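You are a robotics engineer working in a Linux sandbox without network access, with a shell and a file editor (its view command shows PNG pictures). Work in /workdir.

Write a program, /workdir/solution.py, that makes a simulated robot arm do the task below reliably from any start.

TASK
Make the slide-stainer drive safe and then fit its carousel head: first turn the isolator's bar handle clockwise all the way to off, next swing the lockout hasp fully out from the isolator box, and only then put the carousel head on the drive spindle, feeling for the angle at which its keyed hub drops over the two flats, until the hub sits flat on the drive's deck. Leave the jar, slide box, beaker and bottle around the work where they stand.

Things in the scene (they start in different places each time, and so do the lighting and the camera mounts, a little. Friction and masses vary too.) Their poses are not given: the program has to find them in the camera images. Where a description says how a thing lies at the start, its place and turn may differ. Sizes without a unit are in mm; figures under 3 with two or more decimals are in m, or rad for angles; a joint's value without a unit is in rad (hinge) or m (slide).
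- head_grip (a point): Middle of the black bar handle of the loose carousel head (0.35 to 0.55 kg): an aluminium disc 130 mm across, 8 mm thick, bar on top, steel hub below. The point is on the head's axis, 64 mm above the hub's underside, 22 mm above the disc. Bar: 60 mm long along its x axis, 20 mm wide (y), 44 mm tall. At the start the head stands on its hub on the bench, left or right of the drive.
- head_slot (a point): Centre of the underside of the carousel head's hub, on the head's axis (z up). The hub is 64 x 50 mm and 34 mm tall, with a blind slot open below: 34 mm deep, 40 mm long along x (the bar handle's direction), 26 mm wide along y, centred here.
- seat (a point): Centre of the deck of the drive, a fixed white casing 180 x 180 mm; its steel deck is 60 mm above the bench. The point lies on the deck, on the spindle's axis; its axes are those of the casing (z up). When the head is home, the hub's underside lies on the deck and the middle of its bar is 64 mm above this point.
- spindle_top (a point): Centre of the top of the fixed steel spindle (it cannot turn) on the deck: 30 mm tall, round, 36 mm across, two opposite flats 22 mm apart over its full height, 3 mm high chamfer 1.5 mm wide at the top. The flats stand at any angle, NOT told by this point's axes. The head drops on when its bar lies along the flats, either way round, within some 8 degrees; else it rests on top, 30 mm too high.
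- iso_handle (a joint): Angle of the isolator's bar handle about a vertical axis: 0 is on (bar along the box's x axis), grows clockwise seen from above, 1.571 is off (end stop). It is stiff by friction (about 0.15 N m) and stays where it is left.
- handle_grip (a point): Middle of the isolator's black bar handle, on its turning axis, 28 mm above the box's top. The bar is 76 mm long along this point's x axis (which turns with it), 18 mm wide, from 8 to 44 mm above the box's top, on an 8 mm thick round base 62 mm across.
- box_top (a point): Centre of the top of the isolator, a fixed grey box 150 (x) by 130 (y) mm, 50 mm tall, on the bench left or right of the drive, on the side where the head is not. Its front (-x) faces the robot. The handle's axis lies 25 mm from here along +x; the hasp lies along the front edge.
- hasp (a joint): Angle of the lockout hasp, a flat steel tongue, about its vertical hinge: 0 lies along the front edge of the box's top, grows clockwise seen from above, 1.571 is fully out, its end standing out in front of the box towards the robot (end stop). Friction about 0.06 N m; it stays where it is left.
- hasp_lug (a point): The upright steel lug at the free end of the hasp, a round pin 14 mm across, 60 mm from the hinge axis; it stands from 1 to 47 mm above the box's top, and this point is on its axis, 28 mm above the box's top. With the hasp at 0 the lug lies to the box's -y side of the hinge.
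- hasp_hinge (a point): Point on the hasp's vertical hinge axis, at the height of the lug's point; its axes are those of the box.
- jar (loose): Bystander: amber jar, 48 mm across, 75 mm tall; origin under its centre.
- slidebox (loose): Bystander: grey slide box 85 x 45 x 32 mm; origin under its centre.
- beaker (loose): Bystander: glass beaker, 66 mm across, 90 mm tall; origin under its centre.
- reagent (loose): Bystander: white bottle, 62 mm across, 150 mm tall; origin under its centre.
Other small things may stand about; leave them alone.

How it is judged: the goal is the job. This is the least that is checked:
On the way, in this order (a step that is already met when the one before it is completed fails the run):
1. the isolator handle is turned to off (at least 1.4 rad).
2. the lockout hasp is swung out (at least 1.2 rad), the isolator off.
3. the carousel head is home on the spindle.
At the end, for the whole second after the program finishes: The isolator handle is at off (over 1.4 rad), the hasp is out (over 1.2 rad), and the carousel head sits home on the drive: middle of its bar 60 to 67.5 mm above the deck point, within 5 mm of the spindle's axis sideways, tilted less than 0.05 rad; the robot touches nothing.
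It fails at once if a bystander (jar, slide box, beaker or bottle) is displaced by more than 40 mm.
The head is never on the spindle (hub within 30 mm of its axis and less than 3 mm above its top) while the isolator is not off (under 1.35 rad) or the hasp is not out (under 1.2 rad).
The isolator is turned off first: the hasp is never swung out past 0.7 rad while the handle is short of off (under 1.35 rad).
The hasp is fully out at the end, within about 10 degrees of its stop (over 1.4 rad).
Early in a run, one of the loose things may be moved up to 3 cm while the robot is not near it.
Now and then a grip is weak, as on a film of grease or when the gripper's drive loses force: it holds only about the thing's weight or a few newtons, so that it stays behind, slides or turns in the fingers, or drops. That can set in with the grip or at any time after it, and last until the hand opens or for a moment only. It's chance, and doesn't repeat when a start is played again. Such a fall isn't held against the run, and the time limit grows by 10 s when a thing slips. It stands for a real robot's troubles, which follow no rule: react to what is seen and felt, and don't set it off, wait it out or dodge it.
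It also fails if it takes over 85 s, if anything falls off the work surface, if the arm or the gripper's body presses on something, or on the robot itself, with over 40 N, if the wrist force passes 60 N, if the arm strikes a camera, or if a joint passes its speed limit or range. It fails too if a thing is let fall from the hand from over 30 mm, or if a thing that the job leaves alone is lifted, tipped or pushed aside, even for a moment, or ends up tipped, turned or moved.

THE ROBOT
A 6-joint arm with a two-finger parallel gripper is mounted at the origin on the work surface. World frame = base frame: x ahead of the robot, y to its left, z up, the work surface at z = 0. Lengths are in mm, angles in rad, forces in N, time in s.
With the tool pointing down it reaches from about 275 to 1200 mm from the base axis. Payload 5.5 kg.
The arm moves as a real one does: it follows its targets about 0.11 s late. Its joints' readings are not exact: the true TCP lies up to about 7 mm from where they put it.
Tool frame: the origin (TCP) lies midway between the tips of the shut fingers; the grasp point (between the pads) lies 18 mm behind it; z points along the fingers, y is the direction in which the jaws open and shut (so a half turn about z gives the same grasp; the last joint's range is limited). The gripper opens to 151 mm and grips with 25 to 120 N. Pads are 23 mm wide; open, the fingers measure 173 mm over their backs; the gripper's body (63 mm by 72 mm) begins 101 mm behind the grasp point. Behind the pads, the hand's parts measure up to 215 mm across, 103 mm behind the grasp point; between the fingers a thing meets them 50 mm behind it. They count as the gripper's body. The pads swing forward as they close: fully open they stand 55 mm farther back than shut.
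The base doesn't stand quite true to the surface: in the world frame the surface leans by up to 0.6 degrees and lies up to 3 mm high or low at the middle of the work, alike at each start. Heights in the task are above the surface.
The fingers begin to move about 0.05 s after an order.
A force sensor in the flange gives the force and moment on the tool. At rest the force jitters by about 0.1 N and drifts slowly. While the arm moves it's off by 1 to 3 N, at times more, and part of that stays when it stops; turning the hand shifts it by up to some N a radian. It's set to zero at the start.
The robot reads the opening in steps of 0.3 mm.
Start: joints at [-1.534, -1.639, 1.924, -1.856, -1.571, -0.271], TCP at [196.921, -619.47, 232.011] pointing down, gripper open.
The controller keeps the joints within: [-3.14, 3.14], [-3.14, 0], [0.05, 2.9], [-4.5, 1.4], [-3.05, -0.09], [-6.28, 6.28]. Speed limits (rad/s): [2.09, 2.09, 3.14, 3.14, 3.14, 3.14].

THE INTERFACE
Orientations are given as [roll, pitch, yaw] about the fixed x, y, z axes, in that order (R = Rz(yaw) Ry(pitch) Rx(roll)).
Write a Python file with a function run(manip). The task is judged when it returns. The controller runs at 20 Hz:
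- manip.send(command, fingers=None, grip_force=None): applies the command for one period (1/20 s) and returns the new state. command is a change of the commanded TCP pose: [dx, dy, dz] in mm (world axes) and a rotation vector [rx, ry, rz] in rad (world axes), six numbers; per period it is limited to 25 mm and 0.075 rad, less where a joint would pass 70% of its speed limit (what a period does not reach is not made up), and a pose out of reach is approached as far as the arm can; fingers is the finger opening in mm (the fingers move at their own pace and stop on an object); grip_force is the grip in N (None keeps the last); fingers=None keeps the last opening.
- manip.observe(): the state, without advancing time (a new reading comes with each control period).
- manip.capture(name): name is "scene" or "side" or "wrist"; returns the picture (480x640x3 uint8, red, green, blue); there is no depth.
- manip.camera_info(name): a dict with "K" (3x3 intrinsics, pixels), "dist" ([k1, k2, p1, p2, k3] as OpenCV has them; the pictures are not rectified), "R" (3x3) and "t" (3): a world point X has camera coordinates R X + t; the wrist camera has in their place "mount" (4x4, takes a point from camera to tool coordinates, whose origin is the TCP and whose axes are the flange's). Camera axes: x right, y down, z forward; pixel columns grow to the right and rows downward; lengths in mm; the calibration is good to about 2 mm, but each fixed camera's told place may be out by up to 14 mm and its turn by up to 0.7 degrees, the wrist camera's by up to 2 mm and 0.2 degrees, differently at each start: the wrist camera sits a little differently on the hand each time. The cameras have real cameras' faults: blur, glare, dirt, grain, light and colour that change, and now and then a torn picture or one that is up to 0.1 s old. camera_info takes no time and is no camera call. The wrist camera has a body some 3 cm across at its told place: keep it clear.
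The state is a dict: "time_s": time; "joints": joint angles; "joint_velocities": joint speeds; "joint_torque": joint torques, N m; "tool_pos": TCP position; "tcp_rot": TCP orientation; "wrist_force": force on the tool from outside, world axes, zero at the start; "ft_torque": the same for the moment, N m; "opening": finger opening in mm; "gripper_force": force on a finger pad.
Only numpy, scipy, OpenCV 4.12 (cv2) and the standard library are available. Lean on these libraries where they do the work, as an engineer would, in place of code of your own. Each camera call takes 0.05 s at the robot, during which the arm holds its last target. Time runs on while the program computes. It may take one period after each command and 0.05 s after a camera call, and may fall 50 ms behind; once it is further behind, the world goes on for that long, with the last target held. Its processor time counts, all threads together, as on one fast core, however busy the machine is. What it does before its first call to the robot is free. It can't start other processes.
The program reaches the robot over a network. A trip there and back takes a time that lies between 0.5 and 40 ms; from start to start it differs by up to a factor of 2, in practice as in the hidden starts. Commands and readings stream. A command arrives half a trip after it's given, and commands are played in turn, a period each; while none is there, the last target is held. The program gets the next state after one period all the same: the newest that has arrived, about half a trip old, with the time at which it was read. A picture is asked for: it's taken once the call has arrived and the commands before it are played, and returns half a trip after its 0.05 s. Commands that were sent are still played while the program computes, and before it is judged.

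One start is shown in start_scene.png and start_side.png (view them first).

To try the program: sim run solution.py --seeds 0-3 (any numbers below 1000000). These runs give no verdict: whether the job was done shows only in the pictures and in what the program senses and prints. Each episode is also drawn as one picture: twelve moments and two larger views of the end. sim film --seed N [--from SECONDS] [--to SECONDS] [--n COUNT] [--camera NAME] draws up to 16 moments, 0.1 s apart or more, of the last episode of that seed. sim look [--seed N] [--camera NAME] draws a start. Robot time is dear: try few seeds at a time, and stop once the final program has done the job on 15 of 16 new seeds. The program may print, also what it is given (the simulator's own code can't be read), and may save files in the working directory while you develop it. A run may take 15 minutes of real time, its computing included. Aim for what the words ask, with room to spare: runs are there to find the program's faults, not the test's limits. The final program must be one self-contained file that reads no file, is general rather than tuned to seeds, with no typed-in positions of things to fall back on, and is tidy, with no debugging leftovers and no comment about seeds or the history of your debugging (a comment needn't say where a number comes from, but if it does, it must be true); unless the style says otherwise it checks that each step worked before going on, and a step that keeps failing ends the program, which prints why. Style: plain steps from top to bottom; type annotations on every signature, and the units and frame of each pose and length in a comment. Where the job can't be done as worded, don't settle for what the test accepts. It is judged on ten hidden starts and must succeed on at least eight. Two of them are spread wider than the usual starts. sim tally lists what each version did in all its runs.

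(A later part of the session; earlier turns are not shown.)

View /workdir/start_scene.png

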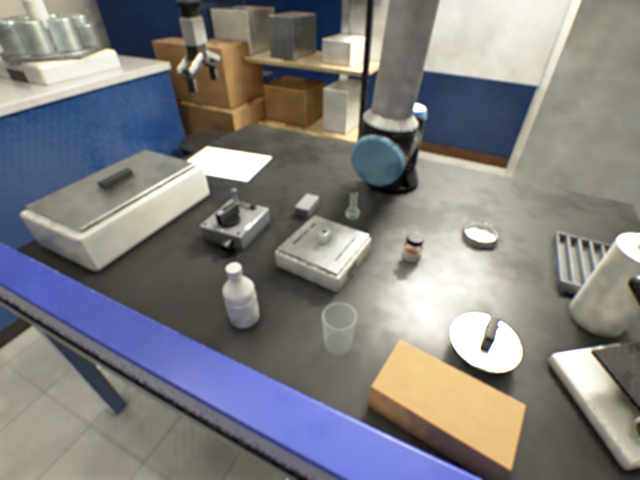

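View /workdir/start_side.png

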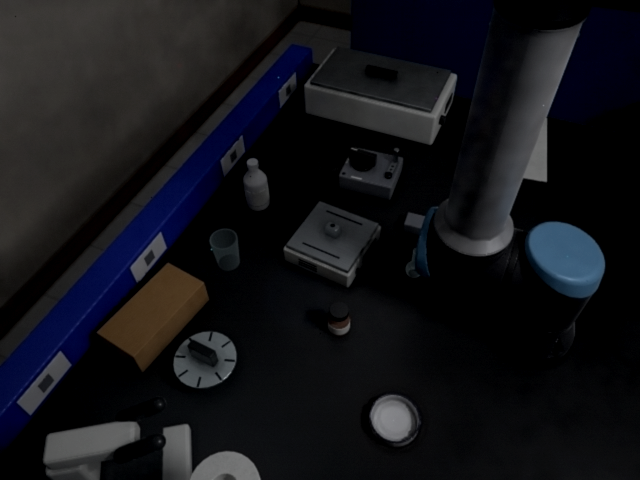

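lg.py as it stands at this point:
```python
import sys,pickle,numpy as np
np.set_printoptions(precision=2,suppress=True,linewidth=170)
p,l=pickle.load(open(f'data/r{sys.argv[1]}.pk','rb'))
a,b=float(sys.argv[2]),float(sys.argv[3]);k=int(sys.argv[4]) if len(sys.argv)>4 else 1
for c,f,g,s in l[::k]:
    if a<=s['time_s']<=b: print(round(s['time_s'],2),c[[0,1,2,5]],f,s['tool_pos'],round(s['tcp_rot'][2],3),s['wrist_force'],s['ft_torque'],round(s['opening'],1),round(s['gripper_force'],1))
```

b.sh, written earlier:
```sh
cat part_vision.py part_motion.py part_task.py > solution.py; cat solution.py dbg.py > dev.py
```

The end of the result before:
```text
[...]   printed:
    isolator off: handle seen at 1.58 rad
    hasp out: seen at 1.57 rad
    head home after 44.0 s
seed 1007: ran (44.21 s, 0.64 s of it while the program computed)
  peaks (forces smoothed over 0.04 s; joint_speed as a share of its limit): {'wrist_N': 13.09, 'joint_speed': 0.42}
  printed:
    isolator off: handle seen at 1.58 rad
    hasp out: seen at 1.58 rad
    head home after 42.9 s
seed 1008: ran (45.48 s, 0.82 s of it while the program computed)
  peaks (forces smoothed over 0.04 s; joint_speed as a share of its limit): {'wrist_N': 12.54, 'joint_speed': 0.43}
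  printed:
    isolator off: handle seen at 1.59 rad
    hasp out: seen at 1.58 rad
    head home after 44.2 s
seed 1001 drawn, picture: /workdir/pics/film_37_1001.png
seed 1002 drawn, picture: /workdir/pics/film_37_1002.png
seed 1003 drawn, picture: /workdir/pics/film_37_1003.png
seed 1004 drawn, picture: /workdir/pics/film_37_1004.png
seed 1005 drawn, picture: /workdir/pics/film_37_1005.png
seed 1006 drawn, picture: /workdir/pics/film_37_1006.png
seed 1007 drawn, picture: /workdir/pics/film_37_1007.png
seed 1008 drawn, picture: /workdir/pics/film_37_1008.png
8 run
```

```bash
cd /workdir; cp pics/film_37_1006.png keep1006.png; sim run dev.py --seeds 1006 | tee o.txt; n=$(grep saved o.txt | awk '{print $2}'); python3 - $n <<'E'
import pickle,numpy as np,sys,os
p,l=pickle.load(open(f'data/r{sys.argv[1]}.pk','rb'))
F=np.array([np.linalg.norm(x[3]['wrist_force']) for x in l]);t=l[F.argmax()][3]['time_s']
os.system(f'python3 lg.py {sys.argv[1]} {t-.6} {t+.6}')
E
```

View /workdir/pics/film_37_1006.png

```text
seed 1006: ran (44.72 s, 0.72 s of it while the program computed)
  peaks (forces smoothed over 0.04 s; joint_speed as a share of its limit): {'wrist_N': 16.56, 'joint_speed': 0.42}
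  printed:
    [2.7] survey  {'isolator': array([504.68, 329.84,  41.74,   0.15,   0.13,   0.14]), 'drive': array([446.22,  18.31,  54.59,  -0.1 ]), 'head': array([ 582.82, -270.46,    4.77,    2.67])} [0.74, 0.83, 0.93] 
    [5.0] measure find_isolator [502.94 328.43  44.05   0.14   0.14   0.13] [0.83, 0.83] 
    [14.6] measure find_isolator [502.4  326.33  43.57   0.14   1.58   0.13] [0.8, 0.8] 
    isolator off: handle seen at 1.58 rad
    [23.8] measure find_isolator [499.7  326.66  45.37   0.14   1.57   1.57] [0.86, 0.86] 
    hasp out: seen at 1.57 rad
    [25.6] measure find_drive [442.19  16.31  56.02  -0.1 ] [1.0, 1.0] 
    [27.1] measure find_drive [441.98  17.25  56.11  -0.1 ] [1.0, 1.0] 
    [27.7] inspect_spindle  [441.98  17.25  56.11  -3.67]  
    [29.4] measure find_head_anywhere [ 562.99 -255.68   -2.05    2.67] [1.0, 1.0] 
    [34.8] measure find_head [ 561.86 -255.53    9.14    2.67] [0.97, 0.95] 
    [34.8] head_in_hand  [  0.58   0.55 -51.37]  
    [35.6] pick_up  True  
    [36.7] carry  True  
    [37.3] measure find_head [441.14  17.06 122.45   2.62] [0.94, 0.94] 
    [37.3] head_in_hand  [  0.23   0.54 -52.09]  
    [41.4] feel_onto_spindle  True  end [0.81 0.26 0.05 0.  ] load [-1.5   1.02 12.6  -0.01]
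    [43.4] measure find_head_anywhere [442.17  17.22  55.23   2.62] [0.98, 0.98] 
    head home after 43.4 s
    saved cb8c0 t 43.4167
seed 1006 drawn, picture: /workdir/pics/film_38_1006.png
1 run
8.46 [-0.  0. -0.  0.] 28.0 [527.71 331.99  62.04] 0.005 [3.9  1.53 0.21] [0.01 0.03 0.09] 29.1 0.0
8.51 [-0.  0. -0.  0.] 27.0 [527.69 332.01  62.04] 0.006 [3.82 1.13 0.23] [0.01 0.02 0.09] 28.0 0.0
8.56 [-0. -0. -0.  0.] 26.0 [527.7  332.04  62.05] 0.006 [3.81 1.17 0.18] [-0.    0.03  0.1 ] 26.9 0.0
8.61 [-0. -0. -0.  0.] 25.0 [527.71 332.03  62.05] 0.006 [4.06 1.26 0.21] [0.01 0.03 0.11] 26.1 0.0
8.66 [ 0.  0. -0.  0.] 24.0 [527.69 332.03  62.05] 0.006 [4.09 1.16 0.57] [0.   0.03 0.1 ] 25.0 0.0
8.71 [ 0. -0.  0.  0.] 23.0 [527.68 332.02  62.  ] 0.006 [4.03 1.07 0.29] [-0.01  0.02  0.11] 23.9 0.0
8.76 [ 0. -0.  0.  0.] 22.0 [527.69 332.    62.02] 0.005 [3.76 1.26 0.49] [-0.01  0.02  0.11] 23.1 0.0
8.81 [-0.  0.  0.  0.] 21.0 [527.73 332.02  62.07] 0.006 [4.1  1.35 0.09] [-0.01  0.02  0.1 ] 22.0 0.0
8.86 [ 0.  0. -0.  0.] 20.0 [527.71 332.    62.04] 0.005 [4.02 1.3  0.19] [0.   0.04 0.1 ] 20.9 0.0
8.91 [ 0.  0. -0.  0.] 19.0 [527.68 331.89  62.03] 0.006 [ 2.57 -1.68  2.59] [-1.14  0.52  0.13] 20.1 1.5
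8.96 [-0.01 -0.02  0.01  0.  ] 18.0 [527.74 331.58  62.07] 0.005 [ 0.79 -5.63  6.63] [-2.75  1.15  0.14] 19.3 3.5
9.01 [-0.05 -0.12  0.11  0.  ] 17.0 [527.78 331.32  62.2 ] 0.005 [-0.16 -9.6   9.46] [-4.3   1.69  0.16] 18.2 5.5
9.06 [-0.08 -0.22  0.18  0.  ] 16.0 [527.78 331.13  62.28] 0.005 [-0.2  -9.66  9.94] [-4.29  1.83  0.22] 17.4 15.2
9.11 [-0.08 -0.22  0.19  0.  ] 15.0 [527.75 331.1   62.39] 0.005 [ 0.49 -8.68  8.93] [-3.76  1.41  0.25] 16.9 29.6
9.16 [-0.07 -0.19  0.17  0.  ] 0.0 [527.72 331.04  62.52] 0.005 [ 3.41 -5.93  3.53] [-2.78  0.28  0.26] 16.6 34.4
9.21 [-0.01 -0.11  0.05  0.  ] 0.0 [527.64 330.97  62.55] 0.005 [ 6.53 -3.26 -1.9 ] [-1.79 -0.89  0.25] 16.6 34.7
9.26 [ 0.03 -0.05 -0.03  0.  ] 0.0 [527.61 330.92  62.62] 0.005 [ 8.45 -1.74 -5.03] [-1.06 -1.67  0.26] 16.6 34.9
9.31 [ 0.07 -0.05 -0.08  0.  ] 0.0 [527.62 330.9   62.62] 0.005 [ 9.04 -0.48 -5.87] [-0.68 -1.88  0.24] 16.6 34.9
9.36 [ 0.08 -0.03 -0.1  -0.04] 0.0 [527.64 330.87  62.61] 0.005 [ 8.01 -0.18 -4.81] [-0.52 -1.61  0.27] 16.6 35.0
9.41 [ 0.06 -0.02 -0.07 -0.04] 0.0 [527.66 330.85  62.58] -0.008 [ 7.08 -0.59 -1.54] [-0.7  -1.01  0.31] 16.6 35.3
9.46 [ 0.02 -0.01 -0.01 -0.04] 0.0 [527.66 330.8   62.51] -0.037 [ 5.   -1.26  0.63] [-1.01 -0.38  0.3 ] 16.6 35.8
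9.51 [ 0.   -0.    0.   -0.04] 0.0 [527.7  330.76  62.53] -0.076 [ 3.69 -2.19  1.89] [-1.33  0.07  0.3 ] 16.6 36.1
9.56 [-0.   -0.02  0.01 -0.04] 0.0 [527.73 330.7   62.54] -0.118 [ 3.02 -3.33  2.25] [-1.62  0.28  0.3 ] 16.6 36.2
9.61 [-0.01 -0.05  0.02 -0.04] 0.0 [527.71 330.63  62.52] -0.162 [ 2.63 -3.93  2.59] [-1.9  0.4  0.3] 16.6 36.3
```

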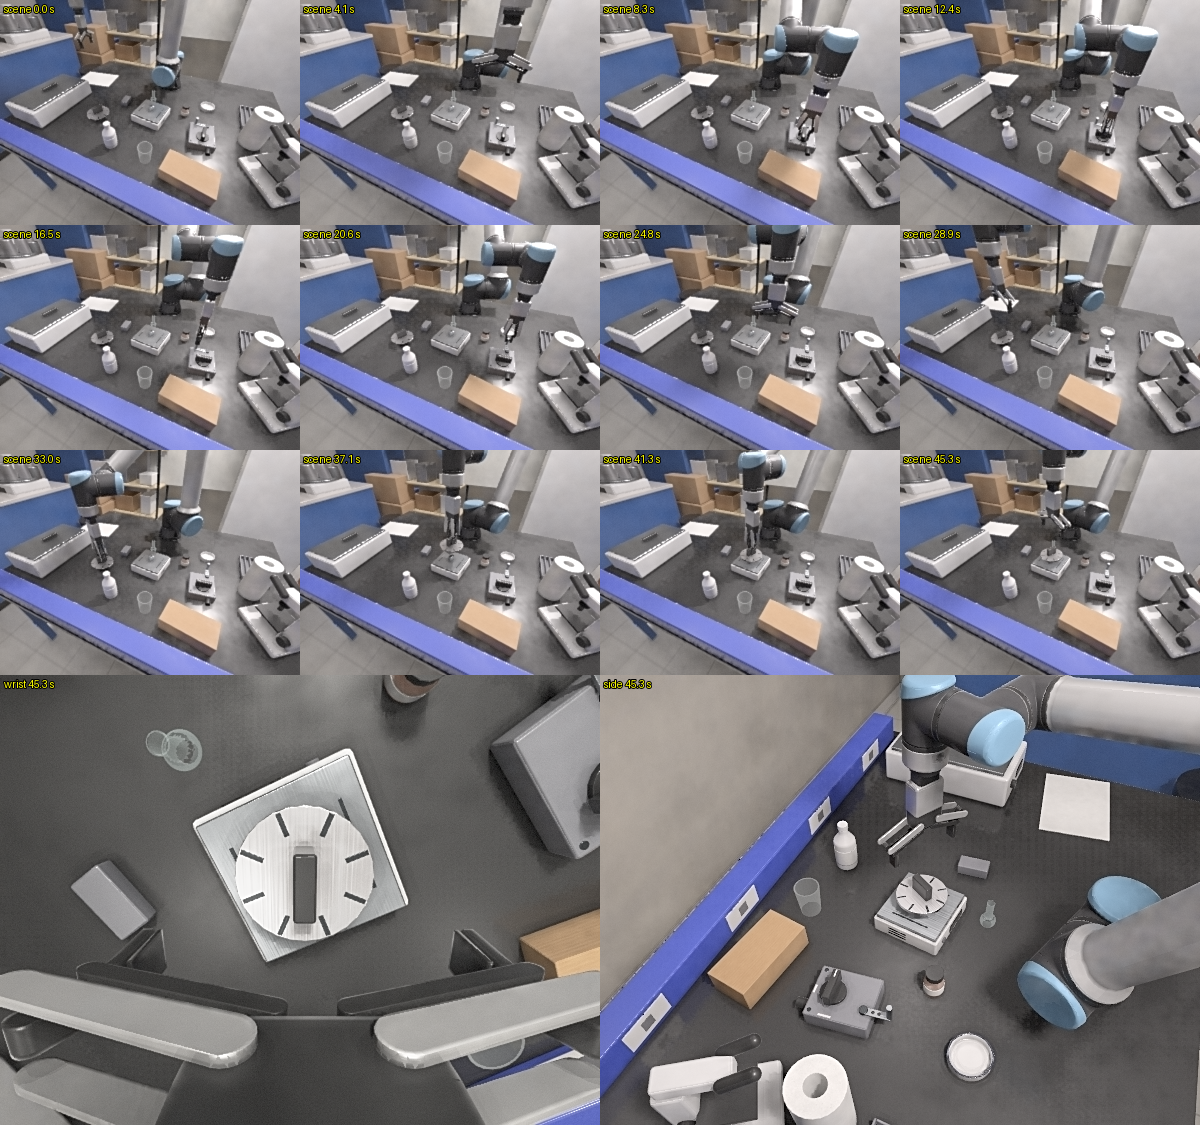

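```bash
cd /workdir; sim run solution.py --seeds 1009-1016 | tee o.txt; python3 - <<'E'
import cv2,glob,numpy as np,re
fs=[f'pics/film_37_{s}.png' for s in range(1001,1009)]+re.findall(r'picture: (\S+)',open('o.txt').read())
for k in (0,8):
    ims=[cv2.imread(f)[675:] for f in fs[k:k+8]]
    cv2.imwrite(f'end{k}.png',np.vstack([np.hstack(ims[i:i+2]) for i in range(0,8,2)]))
E
sim tally
```

View /workdir/end0.png

View /workdir/end8.png

```text
seed 1009: ran (43.33 s, 0.7 s of it while the program computed)
  peaks (forces smoothed over 0.04 s; joint_speed as a share of its limit): {'wrist_N': 14.74, 'joint_speed': 0.43}
  printed:
    isolator off: handle seen at 1.59 rad
    hasp out: seen at 1.57 rad
    head home after 42.0 s
seed 1010: ran (43.66 s, 0.63 s of it while the program computed)
  peaks (forces smoothed over 0.04 s; joint_speed as a share of its limit): {'wrist_N': 13.25, 'joint_speed': 0.39}
  printed:
    isolator off: handle seen at 1.58 rad
    hasp out: seen at 1.57 rad
    head home after 42.4 s
seed 1011: ran (45.13 s, 0.65 s of it while the program computed)
  peaks (forces smoothed over 0.04 s; joint_speed as a share of its limit): {'wrist_N': 10.99, 'joint_speed': 0.44}
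  printed:
    isolator off: handle seen at 1.58 rad
    hasp out: seen at 1.57 rad
    head home after 43.8 s
seed 1012: ran (47.17 s, 0.68 s of it while the program computed)
  peaks (forces smoothed over 0.04 s; joint_speed as a share of its limit): {'wrist_N': 20.78, 'joint_speed': 0.64}
  printed:
    isolator off: handle seen at 1.58 rad
    hasp out: seen at 1.57 rad
    head home after 45.9 s
seed 1013: ran (43.58 s, 0.69 s of it while the program computed)
  peaks (forces smoothed over 0.04 s; joint_speed as a share of its limit): {'wrist_N': 11.82, 'joint_speed': 0.4}
  printed:
    isolator off: handle seen at 1.59 rad
    hasp out: seen at 1.57 rad
    head home after 42.3 s
seed 1014: ran (45.04 s, 0.71 s of it while the program computed)
  peaks (forces smoothed over 0.04 s; joint_speed as a share of its limit): {'wrist_N': 11.97, 'joint_speed': 0.44}
  printed:
    isolator off: handle seen at 1.59 rad
    hasp out: seen at 1.57 rad
    head home after 43.7 s
seed 1015: ran (44.71 s, 0.71 s of it while the program computed)
  peaks (forces smoothed over 0.04 s; joint_speed as a share of its limit): {'wrist_N': 18.01, 'joint_speed': 0.61}
  printed:
    isolator off: handle seen at 1.59 rad
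    hasp out: seen at 1.57 rad
    head home after 43.4 s
seed 1016: ran (44.05 s, 0.68 s of it while the program computed)
  peaks (forces smoothed over 0.04 s; joint_speed as a share of its limit): {'wrist_N': 13.32, 'joint_speed': 0.42}
  printed:
    isolator off: handle seen at 1.59 rad
    hasp out: seen at 1.57 rad
    head home after 42.8 s
seed 1009 drawn, picture: /workdir/pics/film_46_1009.png
seed 1010 drawn, picture: /workdir/pics/film_46_1010.png
seed 1011 drawn, picture: /workdir/pics/film_46_1011.png
seed 1012 drawn, picture: /workdir/pics/film_46_1012.png
seed 1013 drawn, picture: /workdir/pics/film_46_1013.png
seed 1014 drawn, picture: /workdir/pics/film_46_1014.png
seed 1015 drawn, picture: /workdir/pics/film_46_1015.png
seed 1016 drawn, picture: /workdir/pics/film_46_1016.png
8 run
version 1, p0.py: 1 runs, on seeds 1; peak wrist force 0 N, highest fall 0 mm, largest shift of a thing to be left alone 0 mm
version 2, p1.py: 4 runs, on seeds 1-2,5-6; peak wrist force 1 N, highest fall 0 mm, largest shift of a thing to be left alone 0 mm
version 3, dev.py: 1 runs, on seeds 1; peak wrist force 26 N, highest fall 0 mm, largest shift of a thing to be left alone 0 mm
version 4, dev.py: 4 runs, on seeds 2-5; peak wrist force 17 N, highest fall 0 mm, largest shift of a thing to be left alone 0 mm
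version 5, dev.py: 6 runs, on seeds 26-31; peak wrist force 23 N, highest fall 0 mm, largest shift of a thing to be left alone 0 mm
version 6, dev2.py: 3 runs, on seeds 2-4; peak wrist force 20 N, highest fall 0 mm, largest shift of a thing to be left alone 0 mm
version 7, dev2.py: 5 runs, on seeds 3; peak wrist force 13 N, highest fall 79 mm, largest shift of a thing to be left alone 0 mm
version 8, dev.py: 4 runs, on seeds 10,13-14,24; peak wrist force 31 N, highest fall 0 mm, largest shift of a thing to be left alone 0 mm
version 9, dev.py: 1 runs, on seeds 10; peak wrist force 23 N, highest fall 0 mm, largest shift of a thing to be left alone 0 mm
version 10, solution.py as it stands: 16 runs, on seeds 1001-1016; peak wrist force 38 N, highest fall 0 mm, largest shift of a thing to be left alone 0 mm
version 11, dev.py: 1 runs, on seeds 1006; peak wrist force 17 N, highest fall 0 mm, largest shift of a thing to be left alone 0 mm
```

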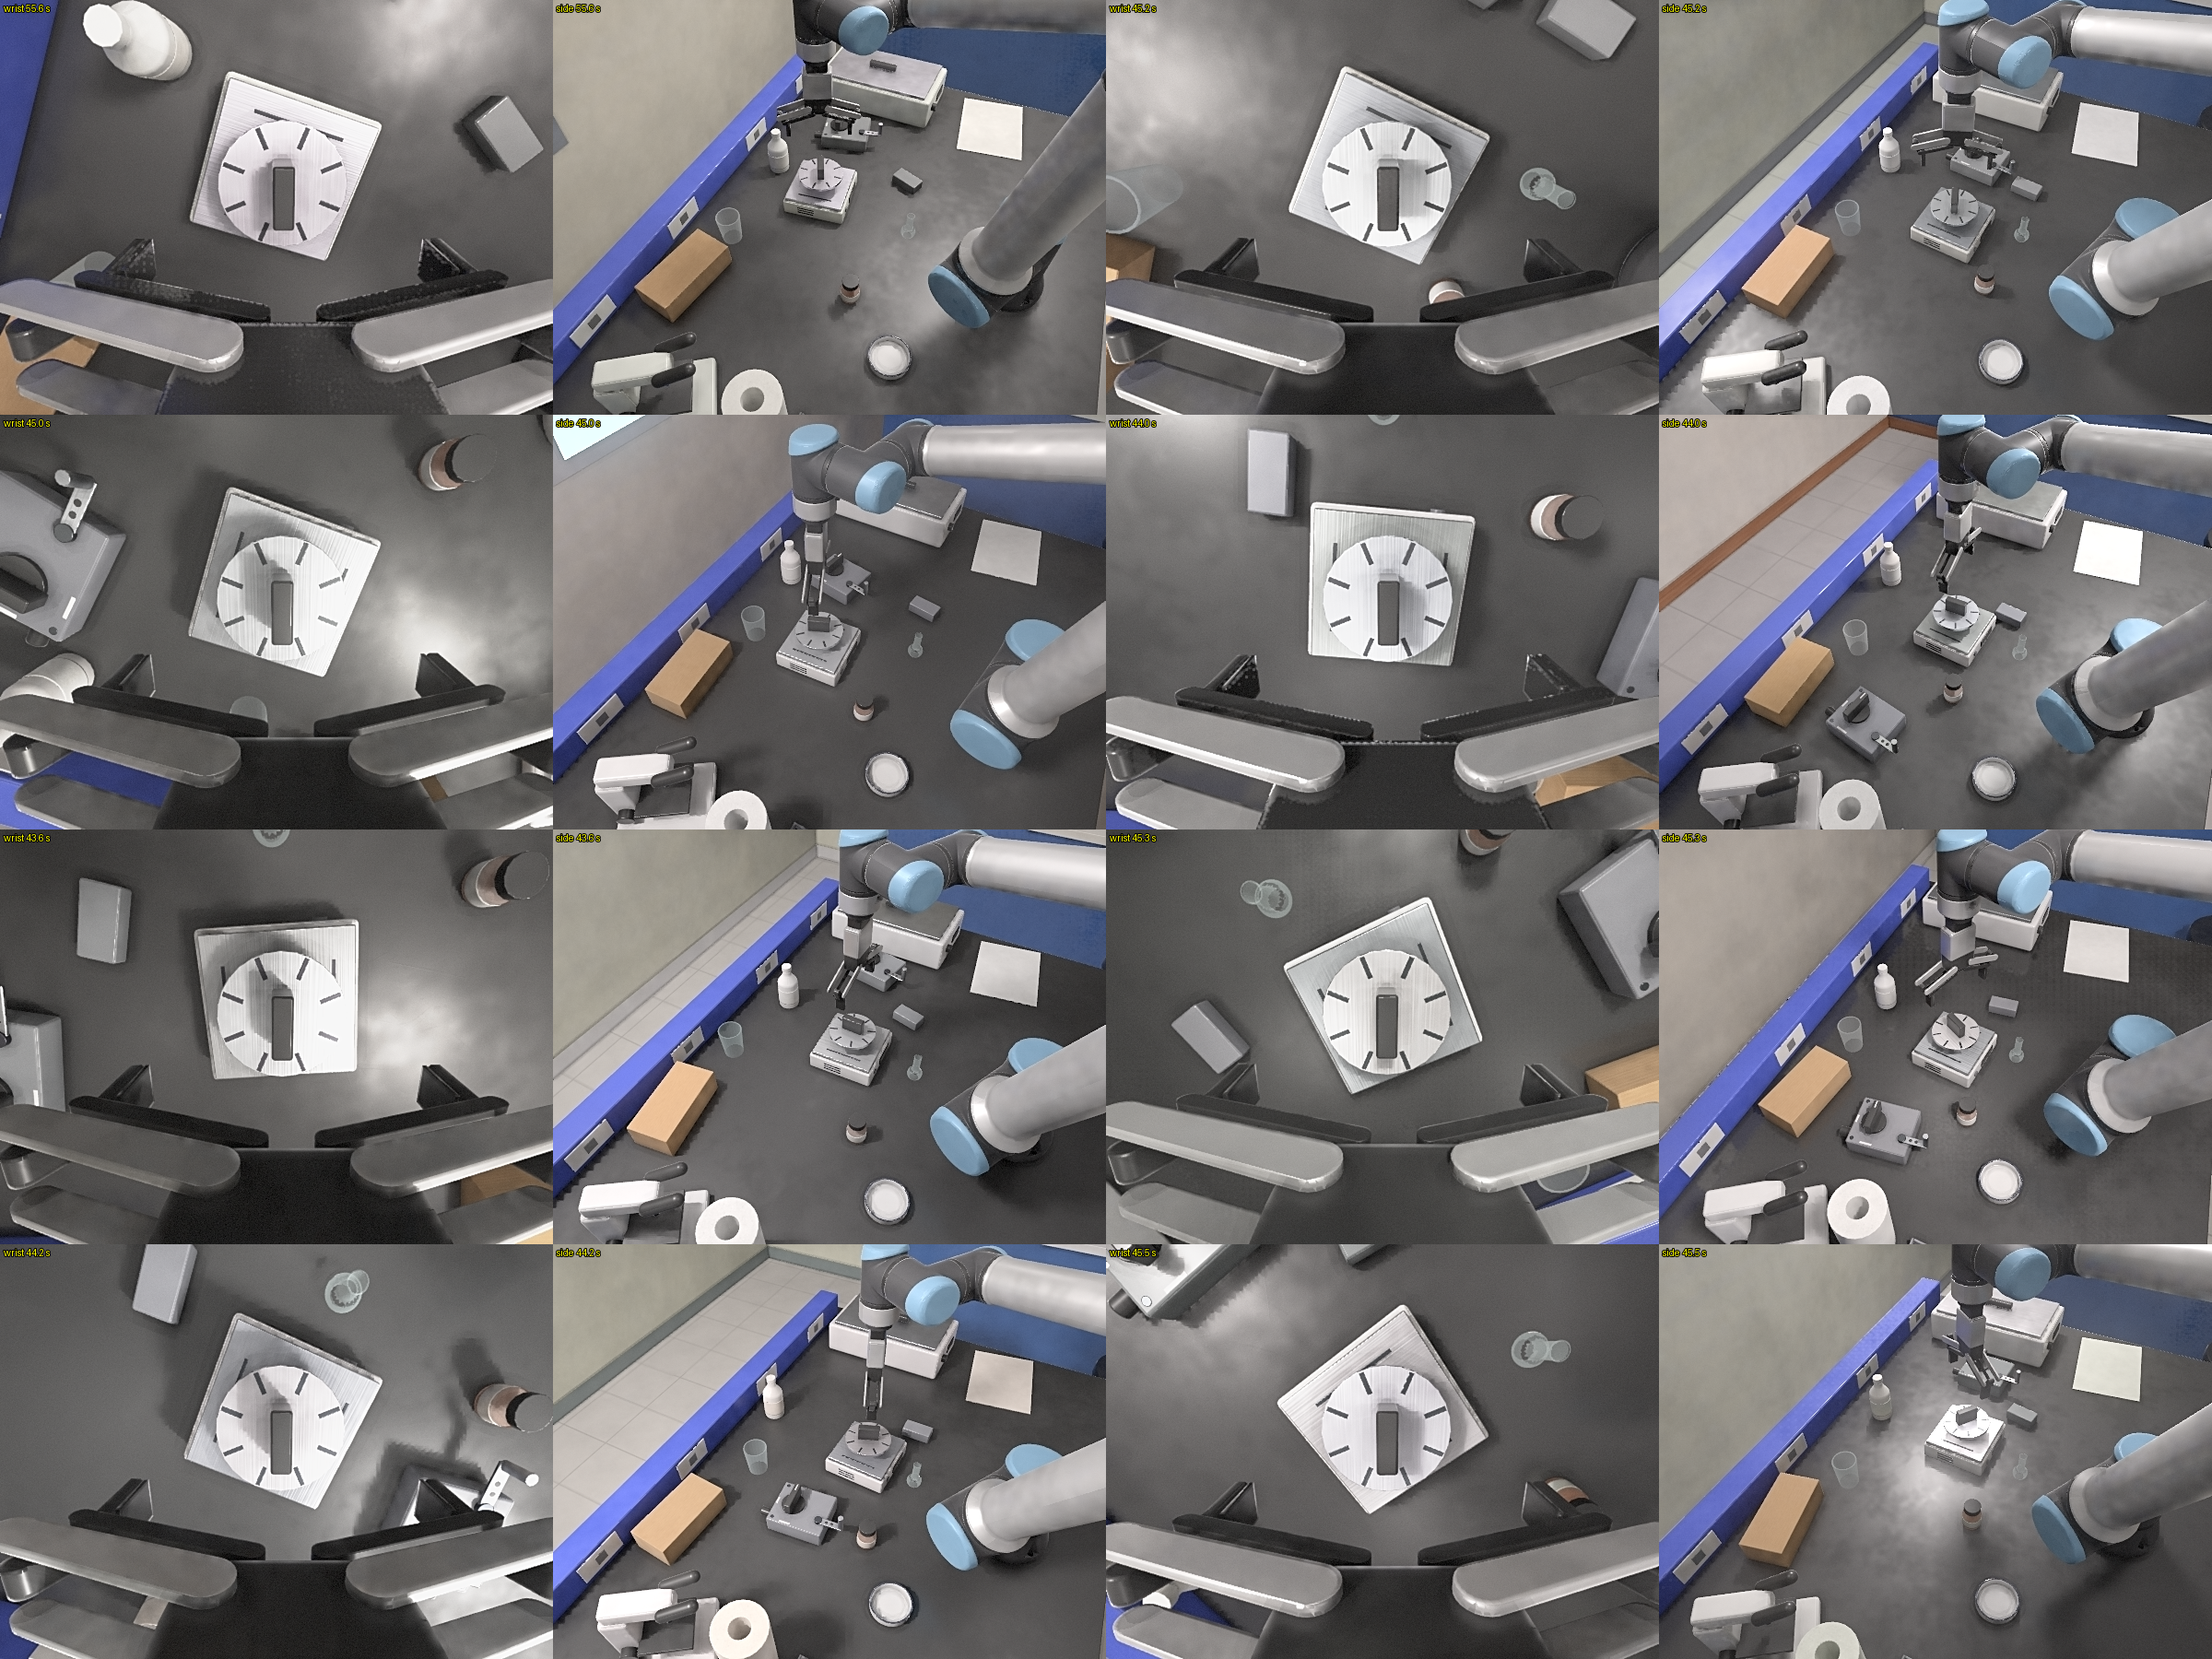

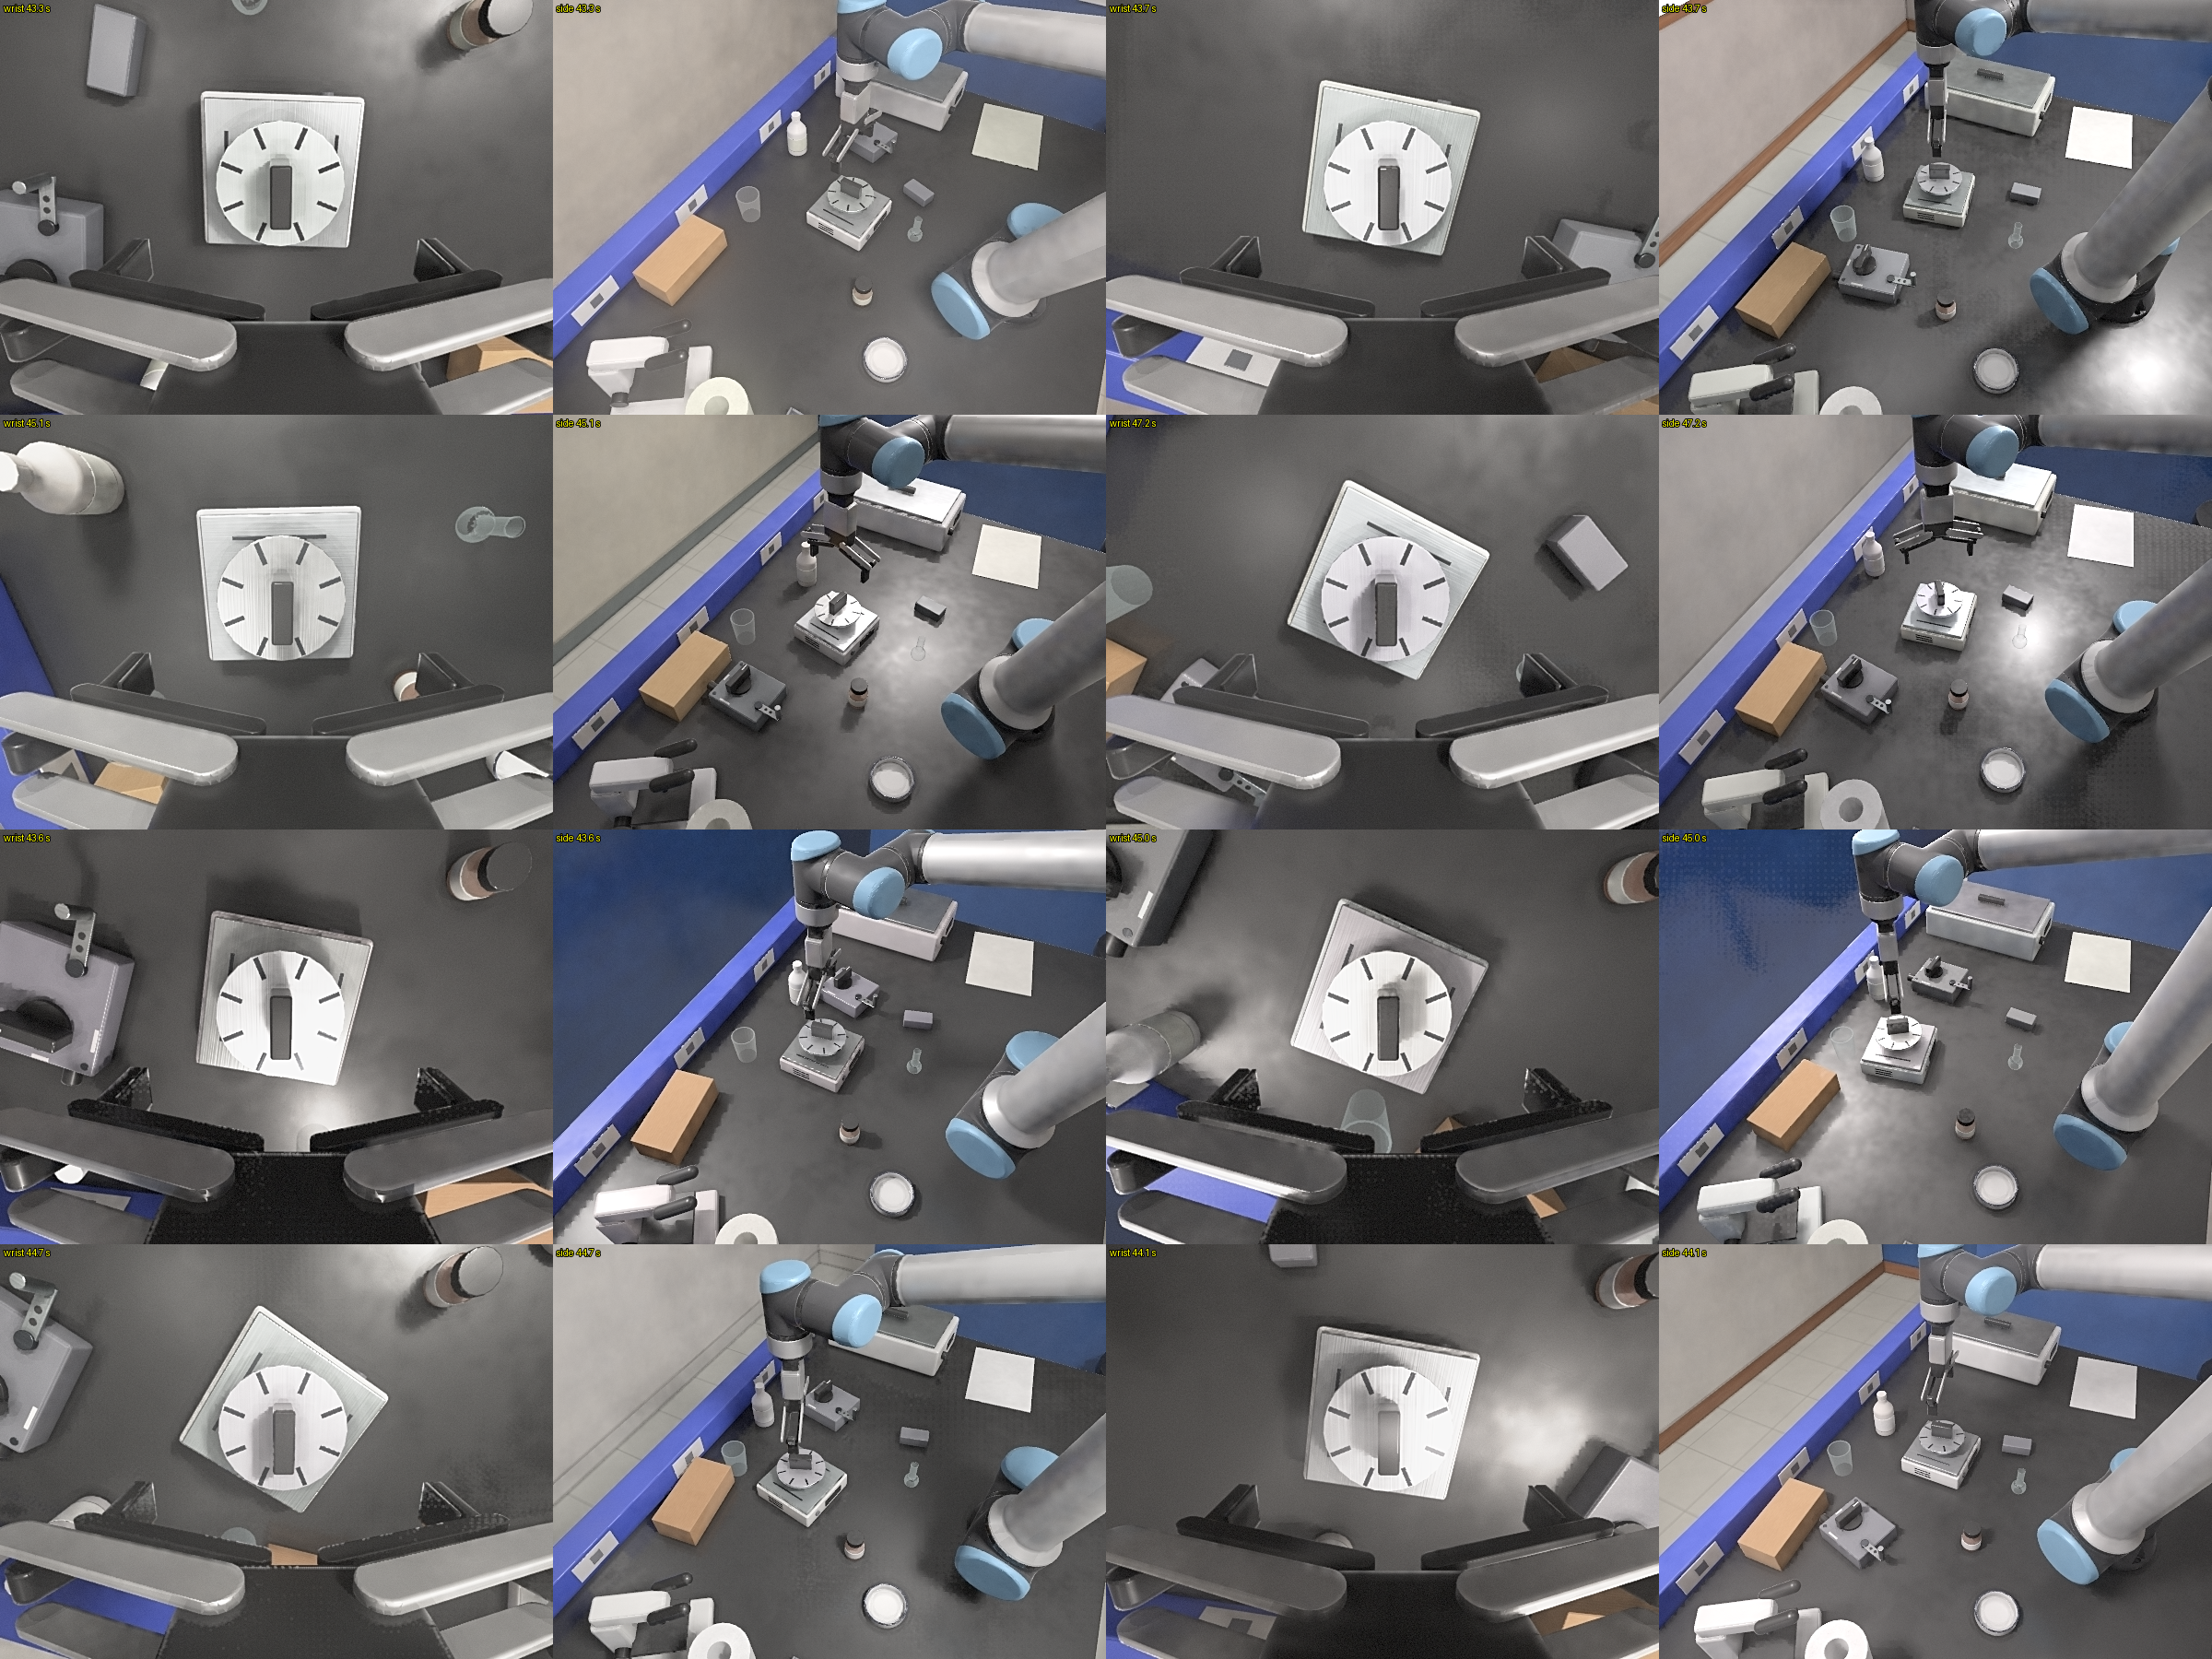

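```bash
cd /workdir; rm -rf data __pycache__ cnt b.sh o.txt looks.txt m*.png o?.png end?.png keep1006.png; find . -maxdepth 1 -name '*.py' ! -name solution.py -delete; ls; grep -nE "seed|open\(|pickle|debug" solution.py; wc -l solution.py; sim tally | grep "as it stands"
```

```text
pics
solution.py
start_scene.png
start_side.png
744 solution.py
version 10, solution.py as it stands: 16 runs, on seeds 1001-1016; peak wrist force 38 N, highest fall 0 mm, largest shift of a thing to be left alone 0 mm
```

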